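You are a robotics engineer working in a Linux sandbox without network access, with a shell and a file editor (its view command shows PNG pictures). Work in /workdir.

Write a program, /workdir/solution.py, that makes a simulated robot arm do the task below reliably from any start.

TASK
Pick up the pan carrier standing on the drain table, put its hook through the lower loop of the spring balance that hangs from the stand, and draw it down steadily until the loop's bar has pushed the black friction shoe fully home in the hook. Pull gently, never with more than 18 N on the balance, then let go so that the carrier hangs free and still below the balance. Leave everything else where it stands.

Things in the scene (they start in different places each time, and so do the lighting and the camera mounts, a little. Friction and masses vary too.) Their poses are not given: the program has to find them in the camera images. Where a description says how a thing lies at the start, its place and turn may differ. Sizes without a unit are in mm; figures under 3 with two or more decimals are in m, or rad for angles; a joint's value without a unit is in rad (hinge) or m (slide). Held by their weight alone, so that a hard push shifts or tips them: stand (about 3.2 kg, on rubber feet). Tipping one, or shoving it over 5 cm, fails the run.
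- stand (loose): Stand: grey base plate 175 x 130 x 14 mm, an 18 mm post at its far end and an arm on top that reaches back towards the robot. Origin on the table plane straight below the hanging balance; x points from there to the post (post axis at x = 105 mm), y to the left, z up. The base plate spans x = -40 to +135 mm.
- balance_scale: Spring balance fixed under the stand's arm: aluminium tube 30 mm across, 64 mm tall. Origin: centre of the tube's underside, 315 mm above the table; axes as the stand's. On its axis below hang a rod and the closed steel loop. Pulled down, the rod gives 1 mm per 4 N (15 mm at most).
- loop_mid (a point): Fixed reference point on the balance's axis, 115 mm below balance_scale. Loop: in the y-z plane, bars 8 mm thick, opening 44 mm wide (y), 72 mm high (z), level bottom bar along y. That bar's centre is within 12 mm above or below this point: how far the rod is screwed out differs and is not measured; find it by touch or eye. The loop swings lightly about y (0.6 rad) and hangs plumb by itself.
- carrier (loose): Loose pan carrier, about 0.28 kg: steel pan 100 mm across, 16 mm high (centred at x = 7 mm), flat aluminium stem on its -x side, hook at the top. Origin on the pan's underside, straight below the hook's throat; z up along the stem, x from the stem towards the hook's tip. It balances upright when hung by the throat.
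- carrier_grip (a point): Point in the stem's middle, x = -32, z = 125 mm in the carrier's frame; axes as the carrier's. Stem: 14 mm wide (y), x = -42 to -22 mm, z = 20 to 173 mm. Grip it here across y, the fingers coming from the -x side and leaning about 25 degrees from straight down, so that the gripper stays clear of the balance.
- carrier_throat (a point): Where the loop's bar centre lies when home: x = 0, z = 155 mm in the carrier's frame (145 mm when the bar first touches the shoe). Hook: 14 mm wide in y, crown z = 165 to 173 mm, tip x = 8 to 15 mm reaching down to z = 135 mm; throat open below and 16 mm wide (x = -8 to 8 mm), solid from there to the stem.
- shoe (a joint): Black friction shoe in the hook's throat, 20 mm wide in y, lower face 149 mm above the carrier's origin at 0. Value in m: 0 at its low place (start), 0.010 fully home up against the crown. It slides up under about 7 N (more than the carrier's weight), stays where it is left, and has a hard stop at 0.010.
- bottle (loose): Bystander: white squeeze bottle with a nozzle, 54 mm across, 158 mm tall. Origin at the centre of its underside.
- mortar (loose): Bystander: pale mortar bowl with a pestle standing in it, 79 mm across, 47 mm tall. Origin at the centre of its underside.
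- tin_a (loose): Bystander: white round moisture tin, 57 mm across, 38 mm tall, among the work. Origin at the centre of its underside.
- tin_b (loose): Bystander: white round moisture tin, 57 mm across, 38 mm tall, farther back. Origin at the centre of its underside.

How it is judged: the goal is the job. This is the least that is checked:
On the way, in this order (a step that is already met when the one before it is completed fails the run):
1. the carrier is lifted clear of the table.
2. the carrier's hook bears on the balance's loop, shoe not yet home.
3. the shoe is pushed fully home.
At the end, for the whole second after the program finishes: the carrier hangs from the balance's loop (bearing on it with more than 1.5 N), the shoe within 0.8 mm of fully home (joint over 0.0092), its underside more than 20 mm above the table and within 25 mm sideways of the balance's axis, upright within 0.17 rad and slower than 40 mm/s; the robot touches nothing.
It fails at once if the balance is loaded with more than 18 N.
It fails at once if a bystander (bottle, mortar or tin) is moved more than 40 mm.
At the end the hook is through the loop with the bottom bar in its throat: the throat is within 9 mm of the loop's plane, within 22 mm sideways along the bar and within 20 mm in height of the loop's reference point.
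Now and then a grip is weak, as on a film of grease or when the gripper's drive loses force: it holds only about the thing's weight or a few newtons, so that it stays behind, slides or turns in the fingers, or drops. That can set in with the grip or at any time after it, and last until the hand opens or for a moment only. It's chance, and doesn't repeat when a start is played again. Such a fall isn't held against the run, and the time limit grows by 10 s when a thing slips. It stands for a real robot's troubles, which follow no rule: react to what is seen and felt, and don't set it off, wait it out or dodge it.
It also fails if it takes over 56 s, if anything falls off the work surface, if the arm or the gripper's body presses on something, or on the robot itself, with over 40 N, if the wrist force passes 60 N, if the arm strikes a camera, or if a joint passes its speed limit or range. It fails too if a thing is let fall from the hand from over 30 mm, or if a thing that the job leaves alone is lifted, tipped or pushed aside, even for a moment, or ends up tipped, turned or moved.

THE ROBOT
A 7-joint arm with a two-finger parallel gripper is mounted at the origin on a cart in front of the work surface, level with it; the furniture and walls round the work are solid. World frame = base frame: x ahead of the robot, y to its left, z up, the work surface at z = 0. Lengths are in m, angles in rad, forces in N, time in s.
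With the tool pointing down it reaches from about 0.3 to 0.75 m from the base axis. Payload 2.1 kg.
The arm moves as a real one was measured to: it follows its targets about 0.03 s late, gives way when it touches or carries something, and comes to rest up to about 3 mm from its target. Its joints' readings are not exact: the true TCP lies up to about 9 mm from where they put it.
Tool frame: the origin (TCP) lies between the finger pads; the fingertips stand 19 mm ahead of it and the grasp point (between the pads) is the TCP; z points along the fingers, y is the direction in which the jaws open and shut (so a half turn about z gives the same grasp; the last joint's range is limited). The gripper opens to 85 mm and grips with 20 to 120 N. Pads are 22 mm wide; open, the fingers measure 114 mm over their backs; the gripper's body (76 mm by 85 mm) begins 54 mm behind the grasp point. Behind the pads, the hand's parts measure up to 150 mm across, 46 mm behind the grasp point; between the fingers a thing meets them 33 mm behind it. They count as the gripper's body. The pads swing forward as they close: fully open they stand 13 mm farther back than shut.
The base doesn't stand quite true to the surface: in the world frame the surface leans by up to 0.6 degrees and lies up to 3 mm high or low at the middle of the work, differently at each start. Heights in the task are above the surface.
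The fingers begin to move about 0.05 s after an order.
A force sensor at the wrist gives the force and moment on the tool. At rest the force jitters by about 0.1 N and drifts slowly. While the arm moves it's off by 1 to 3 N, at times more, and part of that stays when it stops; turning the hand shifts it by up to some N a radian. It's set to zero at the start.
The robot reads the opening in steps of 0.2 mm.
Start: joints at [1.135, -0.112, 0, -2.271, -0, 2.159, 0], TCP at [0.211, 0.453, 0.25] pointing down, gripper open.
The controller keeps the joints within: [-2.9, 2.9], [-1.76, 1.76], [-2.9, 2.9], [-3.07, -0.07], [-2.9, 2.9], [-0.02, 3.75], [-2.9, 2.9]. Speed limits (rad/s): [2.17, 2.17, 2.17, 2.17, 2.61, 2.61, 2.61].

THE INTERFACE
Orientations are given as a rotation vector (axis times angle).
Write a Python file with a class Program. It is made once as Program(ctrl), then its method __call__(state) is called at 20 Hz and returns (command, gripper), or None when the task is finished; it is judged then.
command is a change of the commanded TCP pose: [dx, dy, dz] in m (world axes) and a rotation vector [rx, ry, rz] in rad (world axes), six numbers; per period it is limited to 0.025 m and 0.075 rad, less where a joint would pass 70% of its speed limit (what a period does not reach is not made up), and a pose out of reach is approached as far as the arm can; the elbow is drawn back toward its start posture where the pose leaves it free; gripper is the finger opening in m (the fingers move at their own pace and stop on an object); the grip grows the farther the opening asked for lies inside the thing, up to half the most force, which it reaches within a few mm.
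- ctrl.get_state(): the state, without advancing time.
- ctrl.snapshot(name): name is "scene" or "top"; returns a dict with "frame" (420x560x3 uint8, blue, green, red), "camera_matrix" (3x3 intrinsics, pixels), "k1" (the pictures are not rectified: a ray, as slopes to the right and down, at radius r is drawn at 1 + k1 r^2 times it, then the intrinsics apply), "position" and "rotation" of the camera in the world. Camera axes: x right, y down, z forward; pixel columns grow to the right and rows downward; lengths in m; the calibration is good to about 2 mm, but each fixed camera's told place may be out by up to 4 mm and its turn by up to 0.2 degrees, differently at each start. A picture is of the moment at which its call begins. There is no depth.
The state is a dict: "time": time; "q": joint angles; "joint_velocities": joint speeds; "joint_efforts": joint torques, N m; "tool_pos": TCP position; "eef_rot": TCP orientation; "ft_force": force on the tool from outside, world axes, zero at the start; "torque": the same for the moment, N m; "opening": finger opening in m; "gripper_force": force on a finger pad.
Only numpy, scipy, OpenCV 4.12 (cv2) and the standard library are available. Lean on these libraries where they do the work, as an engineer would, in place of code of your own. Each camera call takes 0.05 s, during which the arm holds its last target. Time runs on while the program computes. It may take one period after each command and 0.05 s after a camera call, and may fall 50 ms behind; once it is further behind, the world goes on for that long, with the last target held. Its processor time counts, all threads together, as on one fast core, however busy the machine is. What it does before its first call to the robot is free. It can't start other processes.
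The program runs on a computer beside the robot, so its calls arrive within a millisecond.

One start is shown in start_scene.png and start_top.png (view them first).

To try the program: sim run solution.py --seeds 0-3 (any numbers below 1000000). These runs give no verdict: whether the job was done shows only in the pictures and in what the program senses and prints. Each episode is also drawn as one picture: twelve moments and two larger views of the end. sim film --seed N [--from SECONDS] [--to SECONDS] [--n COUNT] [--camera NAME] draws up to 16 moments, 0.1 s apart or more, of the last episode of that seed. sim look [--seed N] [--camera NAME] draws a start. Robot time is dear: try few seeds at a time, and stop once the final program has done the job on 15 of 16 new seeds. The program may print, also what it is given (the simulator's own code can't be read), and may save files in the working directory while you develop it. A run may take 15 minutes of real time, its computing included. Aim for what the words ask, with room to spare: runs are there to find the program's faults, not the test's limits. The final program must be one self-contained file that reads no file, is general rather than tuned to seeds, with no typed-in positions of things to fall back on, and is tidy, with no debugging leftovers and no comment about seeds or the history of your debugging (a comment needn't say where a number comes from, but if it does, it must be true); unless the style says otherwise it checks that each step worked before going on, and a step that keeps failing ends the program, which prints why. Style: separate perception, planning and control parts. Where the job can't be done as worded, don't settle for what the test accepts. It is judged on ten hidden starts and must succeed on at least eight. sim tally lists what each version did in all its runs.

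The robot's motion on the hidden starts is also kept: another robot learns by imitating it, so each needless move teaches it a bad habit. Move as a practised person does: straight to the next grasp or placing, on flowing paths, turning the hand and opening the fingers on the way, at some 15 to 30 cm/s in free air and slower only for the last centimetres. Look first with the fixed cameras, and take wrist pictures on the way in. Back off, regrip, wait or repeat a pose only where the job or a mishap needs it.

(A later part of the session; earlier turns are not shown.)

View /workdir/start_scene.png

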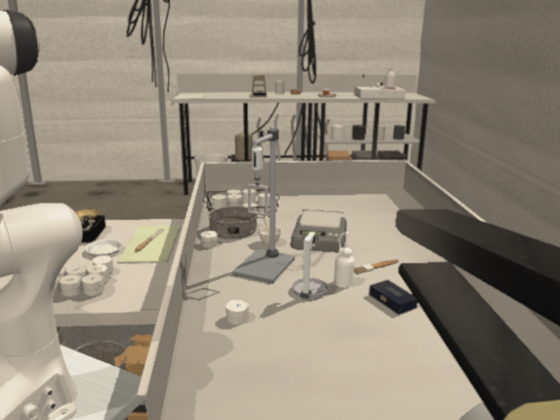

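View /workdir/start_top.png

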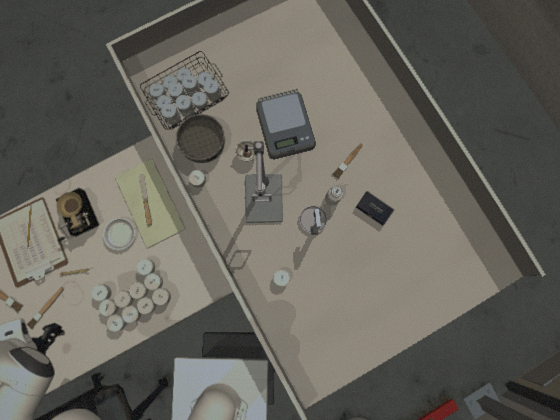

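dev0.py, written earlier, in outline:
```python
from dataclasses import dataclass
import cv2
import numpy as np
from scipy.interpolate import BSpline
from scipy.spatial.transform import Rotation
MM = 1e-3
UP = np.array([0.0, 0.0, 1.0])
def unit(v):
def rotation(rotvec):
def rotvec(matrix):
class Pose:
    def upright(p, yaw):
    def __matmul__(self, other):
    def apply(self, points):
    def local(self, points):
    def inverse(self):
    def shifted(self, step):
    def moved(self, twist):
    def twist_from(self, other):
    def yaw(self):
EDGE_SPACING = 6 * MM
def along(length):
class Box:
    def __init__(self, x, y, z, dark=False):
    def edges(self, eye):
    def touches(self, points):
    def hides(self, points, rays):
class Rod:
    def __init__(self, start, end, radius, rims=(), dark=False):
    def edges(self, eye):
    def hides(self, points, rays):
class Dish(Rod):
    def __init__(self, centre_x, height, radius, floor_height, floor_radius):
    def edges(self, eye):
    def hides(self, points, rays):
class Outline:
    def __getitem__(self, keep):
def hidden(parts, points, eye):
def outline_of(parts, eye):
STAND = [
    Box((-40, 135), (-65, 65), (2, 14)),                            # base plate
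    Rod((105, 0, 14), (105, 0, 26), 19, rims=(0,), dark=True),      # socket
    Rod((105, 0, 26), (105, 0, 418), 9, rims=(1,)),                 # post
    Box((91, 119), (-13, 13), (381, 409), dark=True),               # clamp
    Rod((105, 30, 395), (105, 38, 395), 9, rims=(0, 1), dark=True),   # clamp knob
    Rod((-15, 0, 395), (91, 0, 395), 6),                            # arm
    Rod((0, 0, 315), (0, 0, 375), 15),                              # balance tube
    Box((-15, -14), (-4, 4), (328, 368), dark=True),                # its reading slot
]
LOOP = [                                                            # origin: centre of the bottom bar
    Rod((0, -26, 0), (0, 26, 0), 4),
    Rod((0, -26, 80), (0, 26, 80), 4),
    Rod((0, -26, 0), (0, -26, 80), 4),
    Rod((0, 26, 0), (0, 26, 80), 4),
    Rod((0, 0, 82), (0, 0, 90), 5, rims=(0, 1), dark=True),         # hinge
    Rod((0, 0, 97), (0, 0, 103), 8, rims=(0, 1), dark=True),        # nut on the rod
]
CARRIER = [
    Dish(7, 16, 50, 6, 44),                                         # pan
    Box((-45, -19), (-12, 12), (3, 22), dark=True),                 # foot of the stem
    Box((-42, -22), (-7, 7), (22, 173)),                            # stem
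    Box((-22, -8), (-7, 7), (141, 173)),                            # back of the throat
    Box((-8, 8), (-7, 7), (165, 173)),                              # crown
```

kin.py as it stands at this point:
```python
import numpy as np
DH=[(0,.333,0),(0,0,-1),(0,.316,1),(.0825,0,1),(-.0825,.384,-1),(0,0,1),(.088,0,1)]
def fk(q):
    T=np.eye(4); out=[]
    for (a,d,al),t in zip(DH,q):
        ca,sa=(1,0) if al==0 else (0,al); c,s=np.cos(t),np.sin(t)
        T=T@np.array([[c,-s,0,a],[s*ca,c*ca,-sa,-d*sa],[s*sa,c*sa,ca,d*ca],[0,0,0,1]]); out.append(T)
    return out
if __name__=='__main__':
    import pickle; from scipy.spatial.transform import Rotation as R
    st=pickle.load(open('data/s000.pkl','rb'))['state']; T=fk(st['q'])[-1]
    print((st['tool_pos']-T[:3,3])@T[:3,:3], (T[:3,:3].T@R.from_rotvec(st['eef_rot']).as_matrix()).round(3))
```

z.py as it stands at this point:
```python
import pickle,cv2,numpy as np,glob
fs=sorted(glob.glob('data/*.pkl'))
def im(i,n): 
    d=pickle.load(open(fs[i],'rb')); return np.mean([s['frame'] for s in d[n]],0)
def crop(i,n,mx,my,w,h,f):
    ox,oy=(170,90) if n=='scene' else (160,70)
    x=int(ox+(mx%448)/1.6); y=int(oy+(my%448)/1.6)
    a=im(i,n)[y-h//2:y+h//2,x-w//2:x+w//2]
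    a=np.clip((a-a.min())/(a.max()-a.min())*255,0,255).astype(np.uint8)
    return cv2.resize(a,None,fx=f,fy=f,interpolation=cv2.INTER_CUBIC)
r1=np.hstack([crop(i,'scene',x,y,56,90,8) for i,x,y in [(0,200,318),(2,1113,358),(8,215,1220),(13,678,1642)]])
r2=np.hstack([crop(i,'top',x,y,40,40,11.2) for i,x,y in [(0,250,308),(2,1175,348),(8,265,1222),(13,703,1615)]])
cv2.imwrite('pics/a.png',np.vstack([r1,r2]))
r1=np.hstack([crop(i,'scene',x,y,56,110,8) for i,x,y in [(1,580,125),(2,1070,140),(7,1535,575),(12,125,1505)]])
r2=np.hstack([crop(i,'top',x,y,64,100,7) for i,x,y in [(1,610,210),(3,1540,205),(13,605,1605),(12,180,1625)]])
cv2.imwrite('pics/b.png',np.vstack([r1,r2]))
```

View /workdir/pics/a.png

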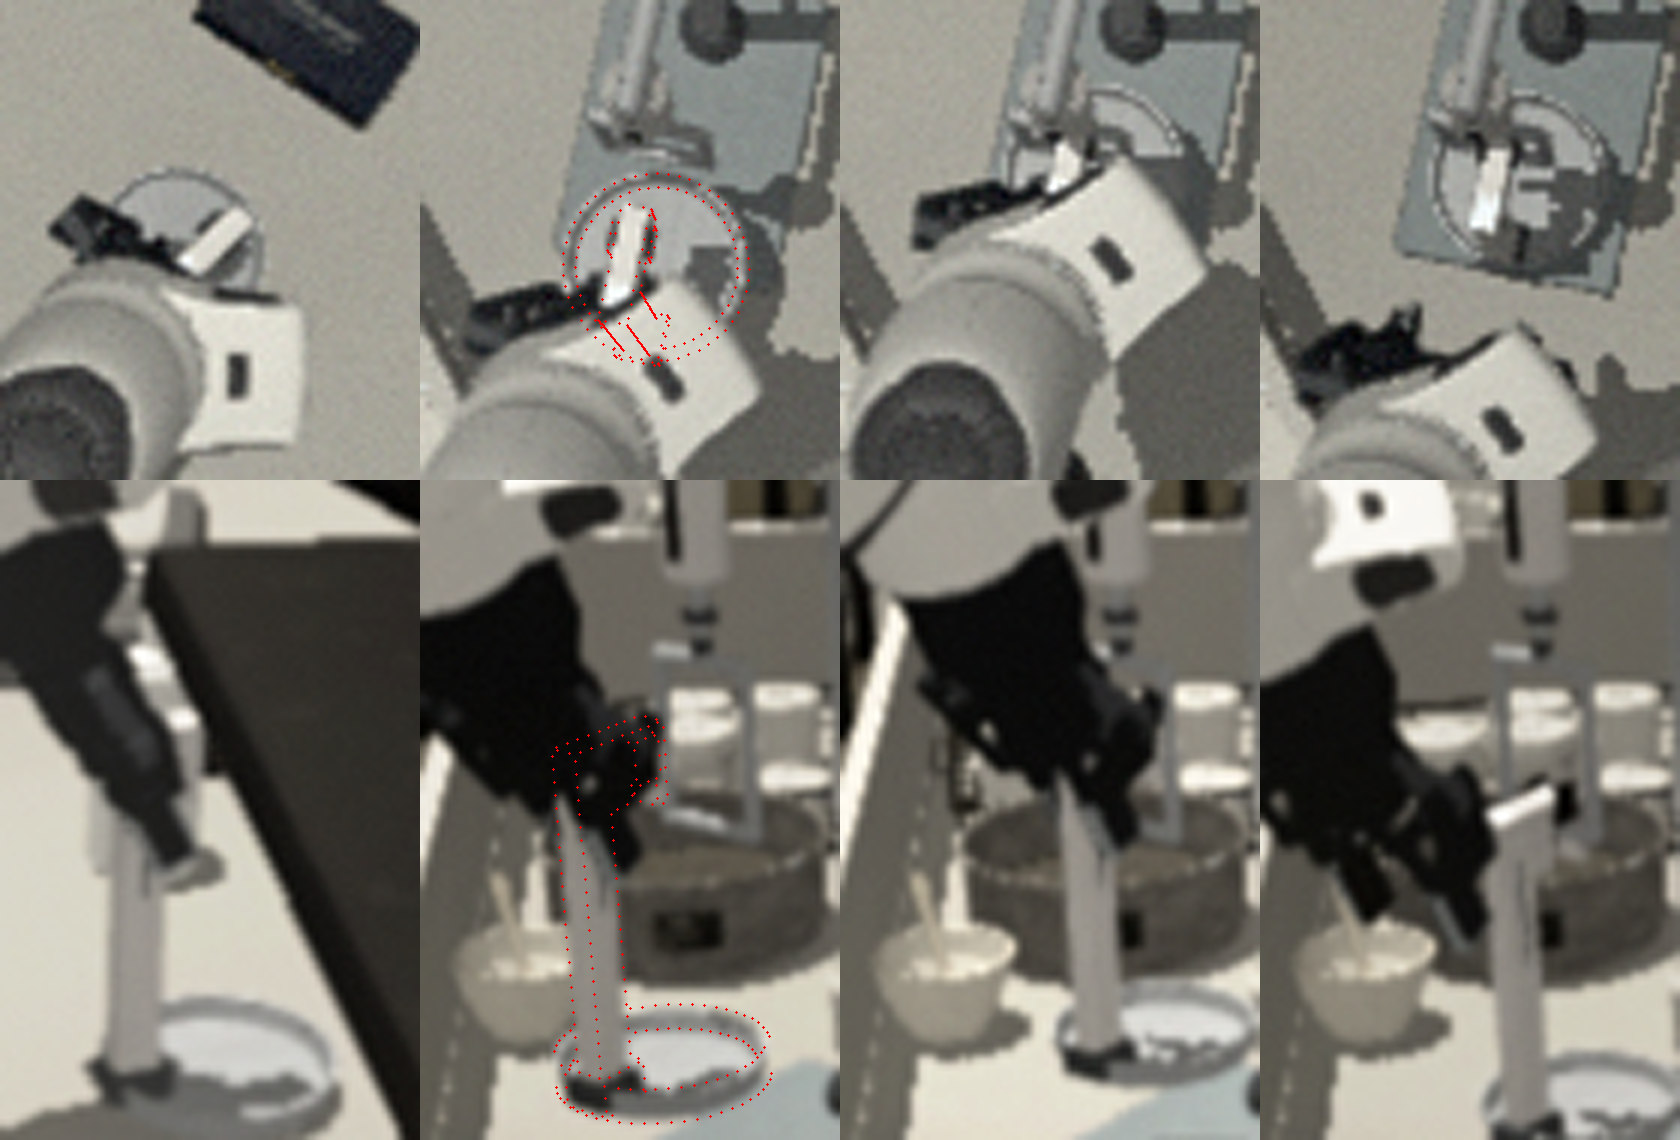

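```bash
cd /workdir; cat > t5.py <<'E'
from dev0 import *
import pickle,sys,perc,glob
from kin import fk
from scipy.optimize import least_squares
np.set_printoptions(suppress=True,linewidth=220,precision=2)
F=pickle.load(open('fits.pk','rb'))
def ik(g,q3):
    def r(q):
        T=fk(q)[-1]; return np.r_[Pose(T[:3,3]+.2614*T[:3,2],T[:3,:3]).twist_from(g),q[2]-q3]
    return least_squares(r,[-.4,.2,0,-2.2,0,2.8,0]).x
SP={'l5':(4,[(0,.075,0,.055),(0,.08,-.06,.045),(0,.07,-.12,.035)]),'l6':(5,[(0,0,0,.055),(.088,0,0,.048),(.088,.035,0,.047),(.04,0,0,.052)]),
 'l7':(6,[(0,0,.07,.045),(.045,.045,.085,.032),(.062,.03,.085,.022),(.03,.062,.085,.022)]),'hand':(6,[(0,0,.13,.042),(0,0,.18,.042),(0,.05,.215,.025),(0,-.05,.215,.025)])}
def seg(p,a,b):
    a=np.array(a);b=np.array(b);t=np.clip((p-a)@(b-a)/((b-a)@(b-a)),0,1);return np.linalg.norm(p-a-t*(b-a))
def clear(q,S):
    T=fk(q);o={}
    for n,(j,ss) in SP.items():
        o[n]=min(seg(S.local(T[j][:3,:3]@s[:3]+T[j][:3,3]),a,b)-r-s[3] for s in ss for a,b,r in [((0,0,.3),(0,0,.38),.015),((-.015,0,.395),(.1,0,.395),.008),((.105,0,0),(.105,0,.41),.012),((0,-.026,.2),(0,-.026,.29),.004)])
    return np.array(list(o.values()))*1e3
for k,f in enumerate(F):
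    S,C=f[:2]; print(k,(S.local(C.p)*1e3).round()[:2],round(C.yaw-S.yaw,2),*[clear(ik(C@hand_in_carrier(np.radians(l)),q3),S).round() for l,q3 in((25,0),(25,-.4),(18,-.2))], clear(ik(f[2]@Pose.upright([0,0,-.116],0)@hand_in_carrier(np.radians(25)),0),S).round(),ik(C@hand_in_carrier(np.radians(25)),0)[[3,5]],ik(f[2]@Pose.upright([-0.06,0,-.155],0)@hand_in_carrier(np.radians(25)),0)[[3,5]])
E
python3 t5.py
cat > z2.py <<'E'
exec(open('z.py').read().split('r1=')[0])
r1=np.hstack([crop(i,'scene',x,y,40,64,7) for i,x,y in [(0,174,215),(3,1611,252),(13,618,1582),(0,264,280),(13,735,1622),(9,700,1172)]])
r2=np.hstack([crop(i,'top',x,y,40,40,7) for i,x,y in [(0,142,142),(3,1612,182),(13,608,1520),(0,256,204),(13,720,1540),(9,700,1125)]])
cv2.imwrite('pics/a.png',np.vstack([r1,r2]))
E
python3 z2.py
```

View /workdir/pics/a.png

```text
0 [-214. -223.] -0.72 [202. 274. 275. 227.] [188. 263. 275. 227.] [211. 266. 267. 225.] [129.  83.  17.  11.] [-2.61  3.12] [-2.54  2.89]
1 [ -12. -355.] -0.66 [183. 228. 229. 231.] [137. 211. 229. 231.] [153. 226. 236. 234.] [160.  83.  16.  11.] [-2.13  2.94] [-2.61  3.  ]
2 [-257. -242.] -0.79 [365. 315. 313. 267.] [358. 315. 313. 267.] [303. 303. 306. 266.] [149.  88.  19.   9.] [-2.65  3.12] [-2.38  2.9 ]
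3 [ -46. -232.] -0.61 [186. 159. 150. 123.] [147. 159. 150. 123.] [134. 154. 148. 123.] [153.  80.  17.  13.] [-2.34  3.01] [-2.6   3.02]
4 [ -14. -211.] 0.15 [106. 176. 189. 134.] [103. 172. 189. 134.] [106. 181. 176. 131.] [165.  85.  17.  10.] [-2.49  2.92] [-2.79  3.  ]
5 [-158. -203.] -0.42 [144. 212. 244. 189.] [139. 204. 244. 189.] [137. 211. 232. 186.] [113.  84.  17.  10.] [-2.33  2.86] [-2.52  2.78]
6 [  81. -177.] -0.63 [56. 35. 37. 54.] [24. 35. 37. 54.] [ 3. 47. 51. 65.] [148.  87.  19.  10.] [-2.25  2.95] [-2.87  2.97]
7 [ -14. -159.] -0.15 [150. 145. 125.  72.] [109. 145. 125.  72.] [117. 128. 113.  69.] [163.  80.  17.  13.] [-2.32  3.03] [-2.5   2.99]
8 [-206. -321.] -0.45 [247. 319. 345. 297.] [242. 310. 345. 297.] [258. 333. 337. 295.] [153.  79.  17.  13.] [-2.54  3.05] [-2.52  3.01]
9 [-120. -128.] -0.68 [271. 165. 155. 107.] [270. 165. 155. 107.] [235. 146. 143. 103.] [159.  80.  16.  13.] [-2.52  2.89] [-2.48  3.  ]
10 [ -85. -194.] -0.65 [220. 157. 151. 109.] [196. 157. 151. 109.] [163. 146. 144. 108.] [150.  86.  17.  10.] [-2.41  3.02] [-2.54  2.96]
11 [  30. -161.] -0.1 [ 11.  83. 100.  59.] [  2.  71. 100.  59.] [-2. 72. 92. 58.] [120.  88.  19.   9.] [-2.03  2.74] [-2.58  2.78]
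12 [  79. -237.] -0.01 [ 57. 115. 161. 136.] [ 57. 107. 161. 136.] [ 55. 125. 160. 136.] [160.  80.  16.  13.] [-2.37  2.94] [-3.01  3.04]
13 [  63. -200.] -0.92 [51. 23. 37. 59.] [31. 23. 37. 59.] [ 2. 46. 55. 72.] [134.  82.  17.  12.] [-2.26  2.88] [-2.9   2.96]
14 [ -61. -315.] -0.73 [ 95. 164. 209. 200.] [ 83. 143. 209. 200.] [ 93. 168. 213. 202.] [109.  80.  16.  12.] [-2.22  2.97] [-2.8   2.85]
15 [  54. -191.] -0.23 [ 85. 116. 100.  80.] [ 41. 107. 100.  80.] [ 53. 110.  99.  81.] [161.  83.  16.  11.] [-2.2   2.99] [-2.64  3.01]
```

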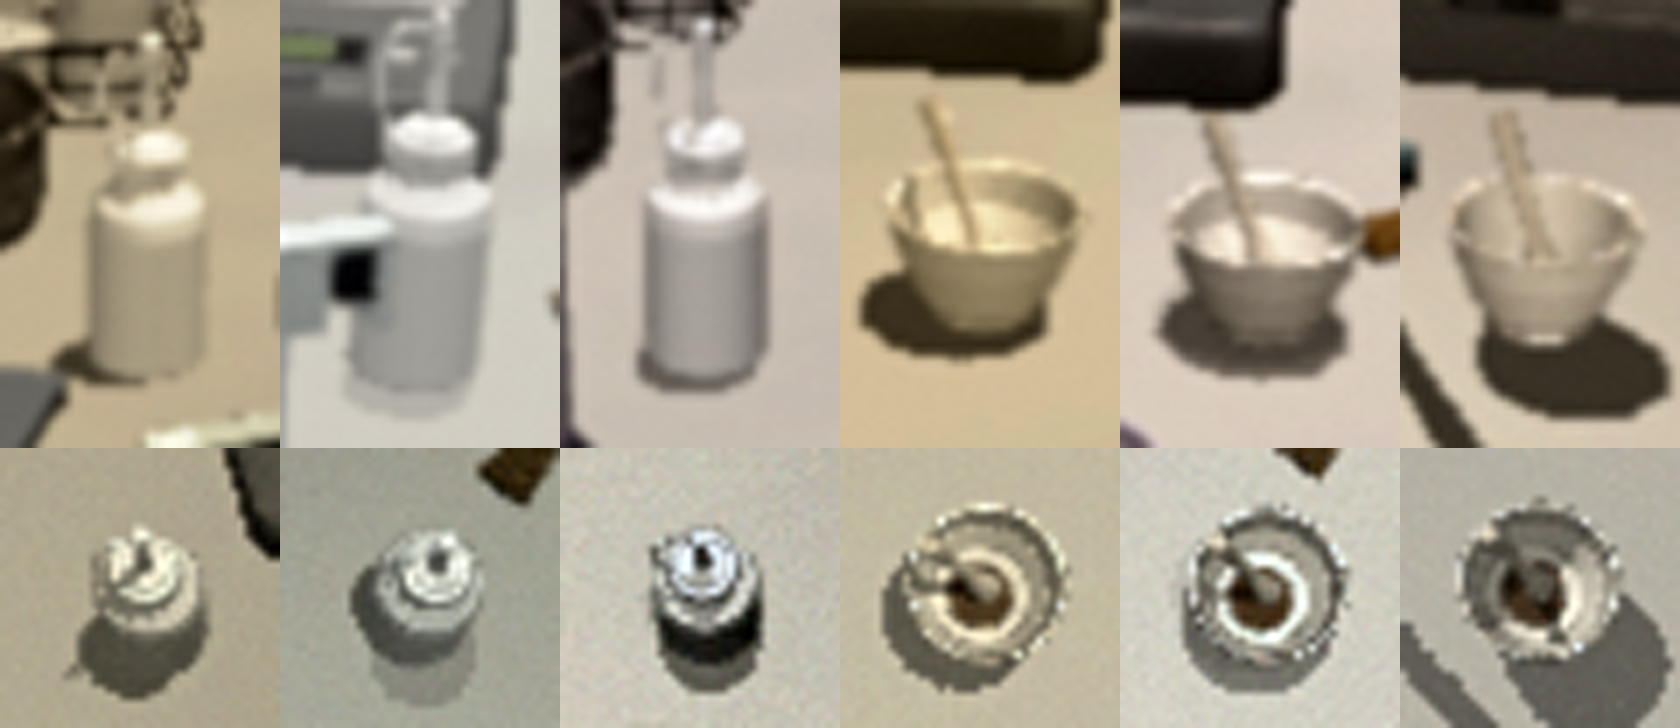

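```bash
cd /workdir; cat > t6.py <<'E'
exec(open('lg.py').read().split('for i,')[0])
from kin import fk
Q=np.array([l[1]['q'] for l in log]); t=np.array([l[1]['time'] for l in log])
def jac(q):
    T=fk(q); p=T[-1][:3,3]+.2614*T[-1][:3,2]
    return np.array([np.r_[np.cross(x[:3,2],p-x[:3,3]),x[:3,2]] for x in T]).T
A=[];b=[]
for i in range(3,len(Q)-4,4):
    q=Q[i+2]; n=np.linalg.svd(jac(q))[2][-1]; n*=np.sign(n[2]); v=n@(Q[i+4]-Q[i])/(t[i+4]-t[i])
    A.append(n*(Q[0]-q)); b.append(v)
    if i<190 or i%5==0: print('%.2f'%t[i],log[i][0],n,'%.3f'%v,'%.3f %.3f'%(n@(Q[0]-q),q[2]))
A=np.array(A);b=np.array(b); x=np.linalg.lstsq(A,b,rcond=None)[0]; print(x,np.std(A@x-b),np.std(b))
x=np.linalg.lstsq(A[:,2:3],b,rcond=None)[0]; print(x,np.std(A[:,2:3]@x-b))
E
python3 t6.py
```

```text
0.51 reach [-0.71  0.    0.69 -0.    0.12  0.   -0.09] 0.005 -0.000 -0.009
0.71 reach [-0.7   0.    0.68 -0.    0.19  0.01 -0.14] 0.015 0.003 -0.031
0.91 reach [-0.67  0.01  0.65 -0.01  0.29  0.02 -0.23] 0.035 0.014 -0.063
1.11 reach [-0.63  0.02  0.61 -0.01  0.38  0.04 -0.29] 0.060 0.028 -0.089
1.31 reach [-0.58  0.03  0.58 -0.02  0.45  0.06 -0.34] 0.093 0.039 -0.117
1.51 reach [-0.55  0.04  0.56 -0.02  0.5   0.08 -0.37] 0.116 0.044 -0.147
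1.71 reach [-0.52  0.05  0.54 -0.03  0.53  0.1  -0.39] 0.105 0.046 -0.183
1.91 reach [-0.5   0.07  0.52 -0.03  0.55  0.11 -0.4 ] 0.096 0.047 -0.226
2.11 reach [-0.48  0.08  0.52 -0.04  0.56  0.12 -0.4 ] 0.109 0.044 -0.273
2.31 reach [-0.48  0.09  0.52 -0.04  0.56  0.12 -0.4 ] 0.150 0.023 -0.316
2.51 reach [-0.49  0.09  0.53 -0.04  0.55  0.11 -0.39] 0.192 -0.020 -0.351
2.71 reach [-0.52  0.09  0.55 -0.04  0.53  0.1  -0.37] 0.223 -0.087 -0.379
2.91 reach [-0.56  0.08  0.58 -0.03  0.47  0.08 -0.34] 0.238 -0.187 -0.403
3.11 reach [-0.61  0.07  0.63 -0.02  0.38  0.05 -0.27] 0.238 -0.323 -0.425
3.31 reach [-0.68  0.03  0.69 -0.01  0.19  0.02 -0.14] 0.229 -0.497 -0.446
3.51 reach [-0.7  -0.02  0.7   0.   -0.12 -0.01  0.09] 0.140 -0.657 -0.450
3.71 reach [-0.62 -0.06  0.59 -0.   -0.42  0.    0.31] 0.124 -0.673 -0.394
3.91 reach [-0.53 -0.06  0.49 -0.01 -0.56  0.01  0.41] 0.132 -0.634 -0.327
4.11 reach [-0.48 -0.05  0.42 -0.01 -0.62  0.01  0.46] 0.114 -0.606 -0.283
4.31 reach [-0.46 -0.05  0.41 -0.01 -0.63  0.01  0.47] 0.064 -0.606 -0.262
4.51 settle [-0.46 -0.05  0.41 -0.01 -0.63  0.01  0.47] 0.088 -0.622 -0.251
4.71 close [-0.46 -0.05  0.41 -0.01 -0.63  0.01  0.47] 0.094 -0.641 -0.243
4.91 close [-0.46 -0.04  0.41 -0.01 -0.63  0.01  0.47] 0.092 -0.659 -0.236
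5.11 close [-0.46 -0.04  0.41 -0.   -0.63  0.01  0.47] 0.082 -0.676 -0.229
5.31 close [-0.46 -0.04  0.41 -0.   -0.63  0.    0.47] 0.050 -0.693 -0.222
5.61 carry [-0.47 -0.04  0.42 -0.   -0.62  0.    0.46] 0.097 -0.720 -0.219
5.81 carry [-0.56 -0.04  0.53  0.   -0.52 -0.    0.38] 0.105 -0.834 -0.219
6.01 carry [-0.65 -0.03  0.63  0.   -0.35 -0.01  0.25] 0.071 -0.941 -0.205
6.21 carry [-0.69 -0.01  0.67  0.   -0.22 -0.01  0.16] 0.082 -0.993 -0.170
6.41 carry [-0.71 -0.    0.7   0.   -0.08 -0.    0.06] 0.066 -1.013 -0.131
6.61 carry [-0.7   0.    0.71 -0.    0.07  0.   -0.05] 0.052 -0.995 -0.092
6.81 carry [-0.68  0.    0.7  -0.    0.19  0.   -0.14] 0.037 -0.948 -0.055
7.01 carry [-0.64  0.    0.68 -0.    0.28  0.   -0.21] 0.020 -0.896 -0.021
7.21 carry [-0.62 -0.    0.67 -0.    0.33  0.   -0.24] -0.002 -0.860 0.011
7.41 carry [-0.62 -0.    0.67 -0.    0.33  0.   -0.24] -0.011 -0.857 0.035
7.61 carry [-0.65 -0.    0.69 -0.    0.26  0.   -0.19] -0.008 -0.900 0.042
7.81 carry [-0.67 -0.    0.69 -0.    0.22  0.   -0.16] -0.001 -0.918 0.042
8.01 settle2 [-0.66 -0.    0.69 -0.    0.23  0.   -0.17] -0.008 -0.915 0.041
8.21 settle2 [-0.66 -0.    0.69 -0.    0.23  0.   -0.17] -0.012 -0.912 0.039
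8.51 insert [-0.68 -0.    0.7  -0.    0.16  0.   -0.12] -0.013 -0.938 0.036
8.71 insert [-0.71 -0.    0.71 -0.    0.    0.   -0.  ] -0.011 -0.971 0.033
8.91 insert [-0.71  0.    0.7   0.   -0.05 -0.    0.04] -0.015 -0.970 0.031
9.11 settle3 [-0.71  0.    0.7   0.   -0.08 -0.    0.06] -0.012 -0.967 0.028
9.31 settle3 [-0.71  0.    0.7   0.   -0.07 -0.    0.05] -0.008 -0.965 0.027
9.61 pull [-0.71  0.    0.7   0.   -0.07 -0.    0.05] -0.012 -0.963 0.025
9.81 pull [-0.71  0.    0.7   0.   -0.08 -0.    0.06] -0.010 -0.960 0.023
10.01 pull [-0.71  0.    0.7   0.   -0.09 -0.    0.07] -0.010 -0.958 0.022
10.41 pull [-0.71  0.    0.69  0.   -0.12 -0.    0.09] -0.009 -0.953 0.019
11.41 pull [-0.7   0.    0.68  0.   -0.18 -0.    0.14] -0.006 -0.939 0.013
12.41 pull [-0.69  0.    0.66  0.   -0.25 -0.    0.18] -0.005 -0.920 0.008
13.41 pull [-0.67  0.    0.62  0.   -0.33 -0.    0.25] -0.004 -0.890 0.004
14.41 relax [-0.66  0.    0.61  0.   -0.35 -0.    0.26] -0.001 -0.878 0.001
15.51 relax [-0.67  0.    0.63  0.   -0.31 -0.    0.24] -0.001 -0.890 -0.000
16.51 open [-0.67  0.    0.64  0.   -0.3  -0.    0.23] -0.001 -0.893 -0.001
17.61 leave [-0.64 -0.    0.68 -0.    0.29  0.   -0.21] -0.000 -0.819 -0.002
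[-0.   -3.7   0.62  1.03  2.05  1.96 -0.87] 0.011914652051970223 0.06585481779853446
[0.79] 0.020283642559858883
```

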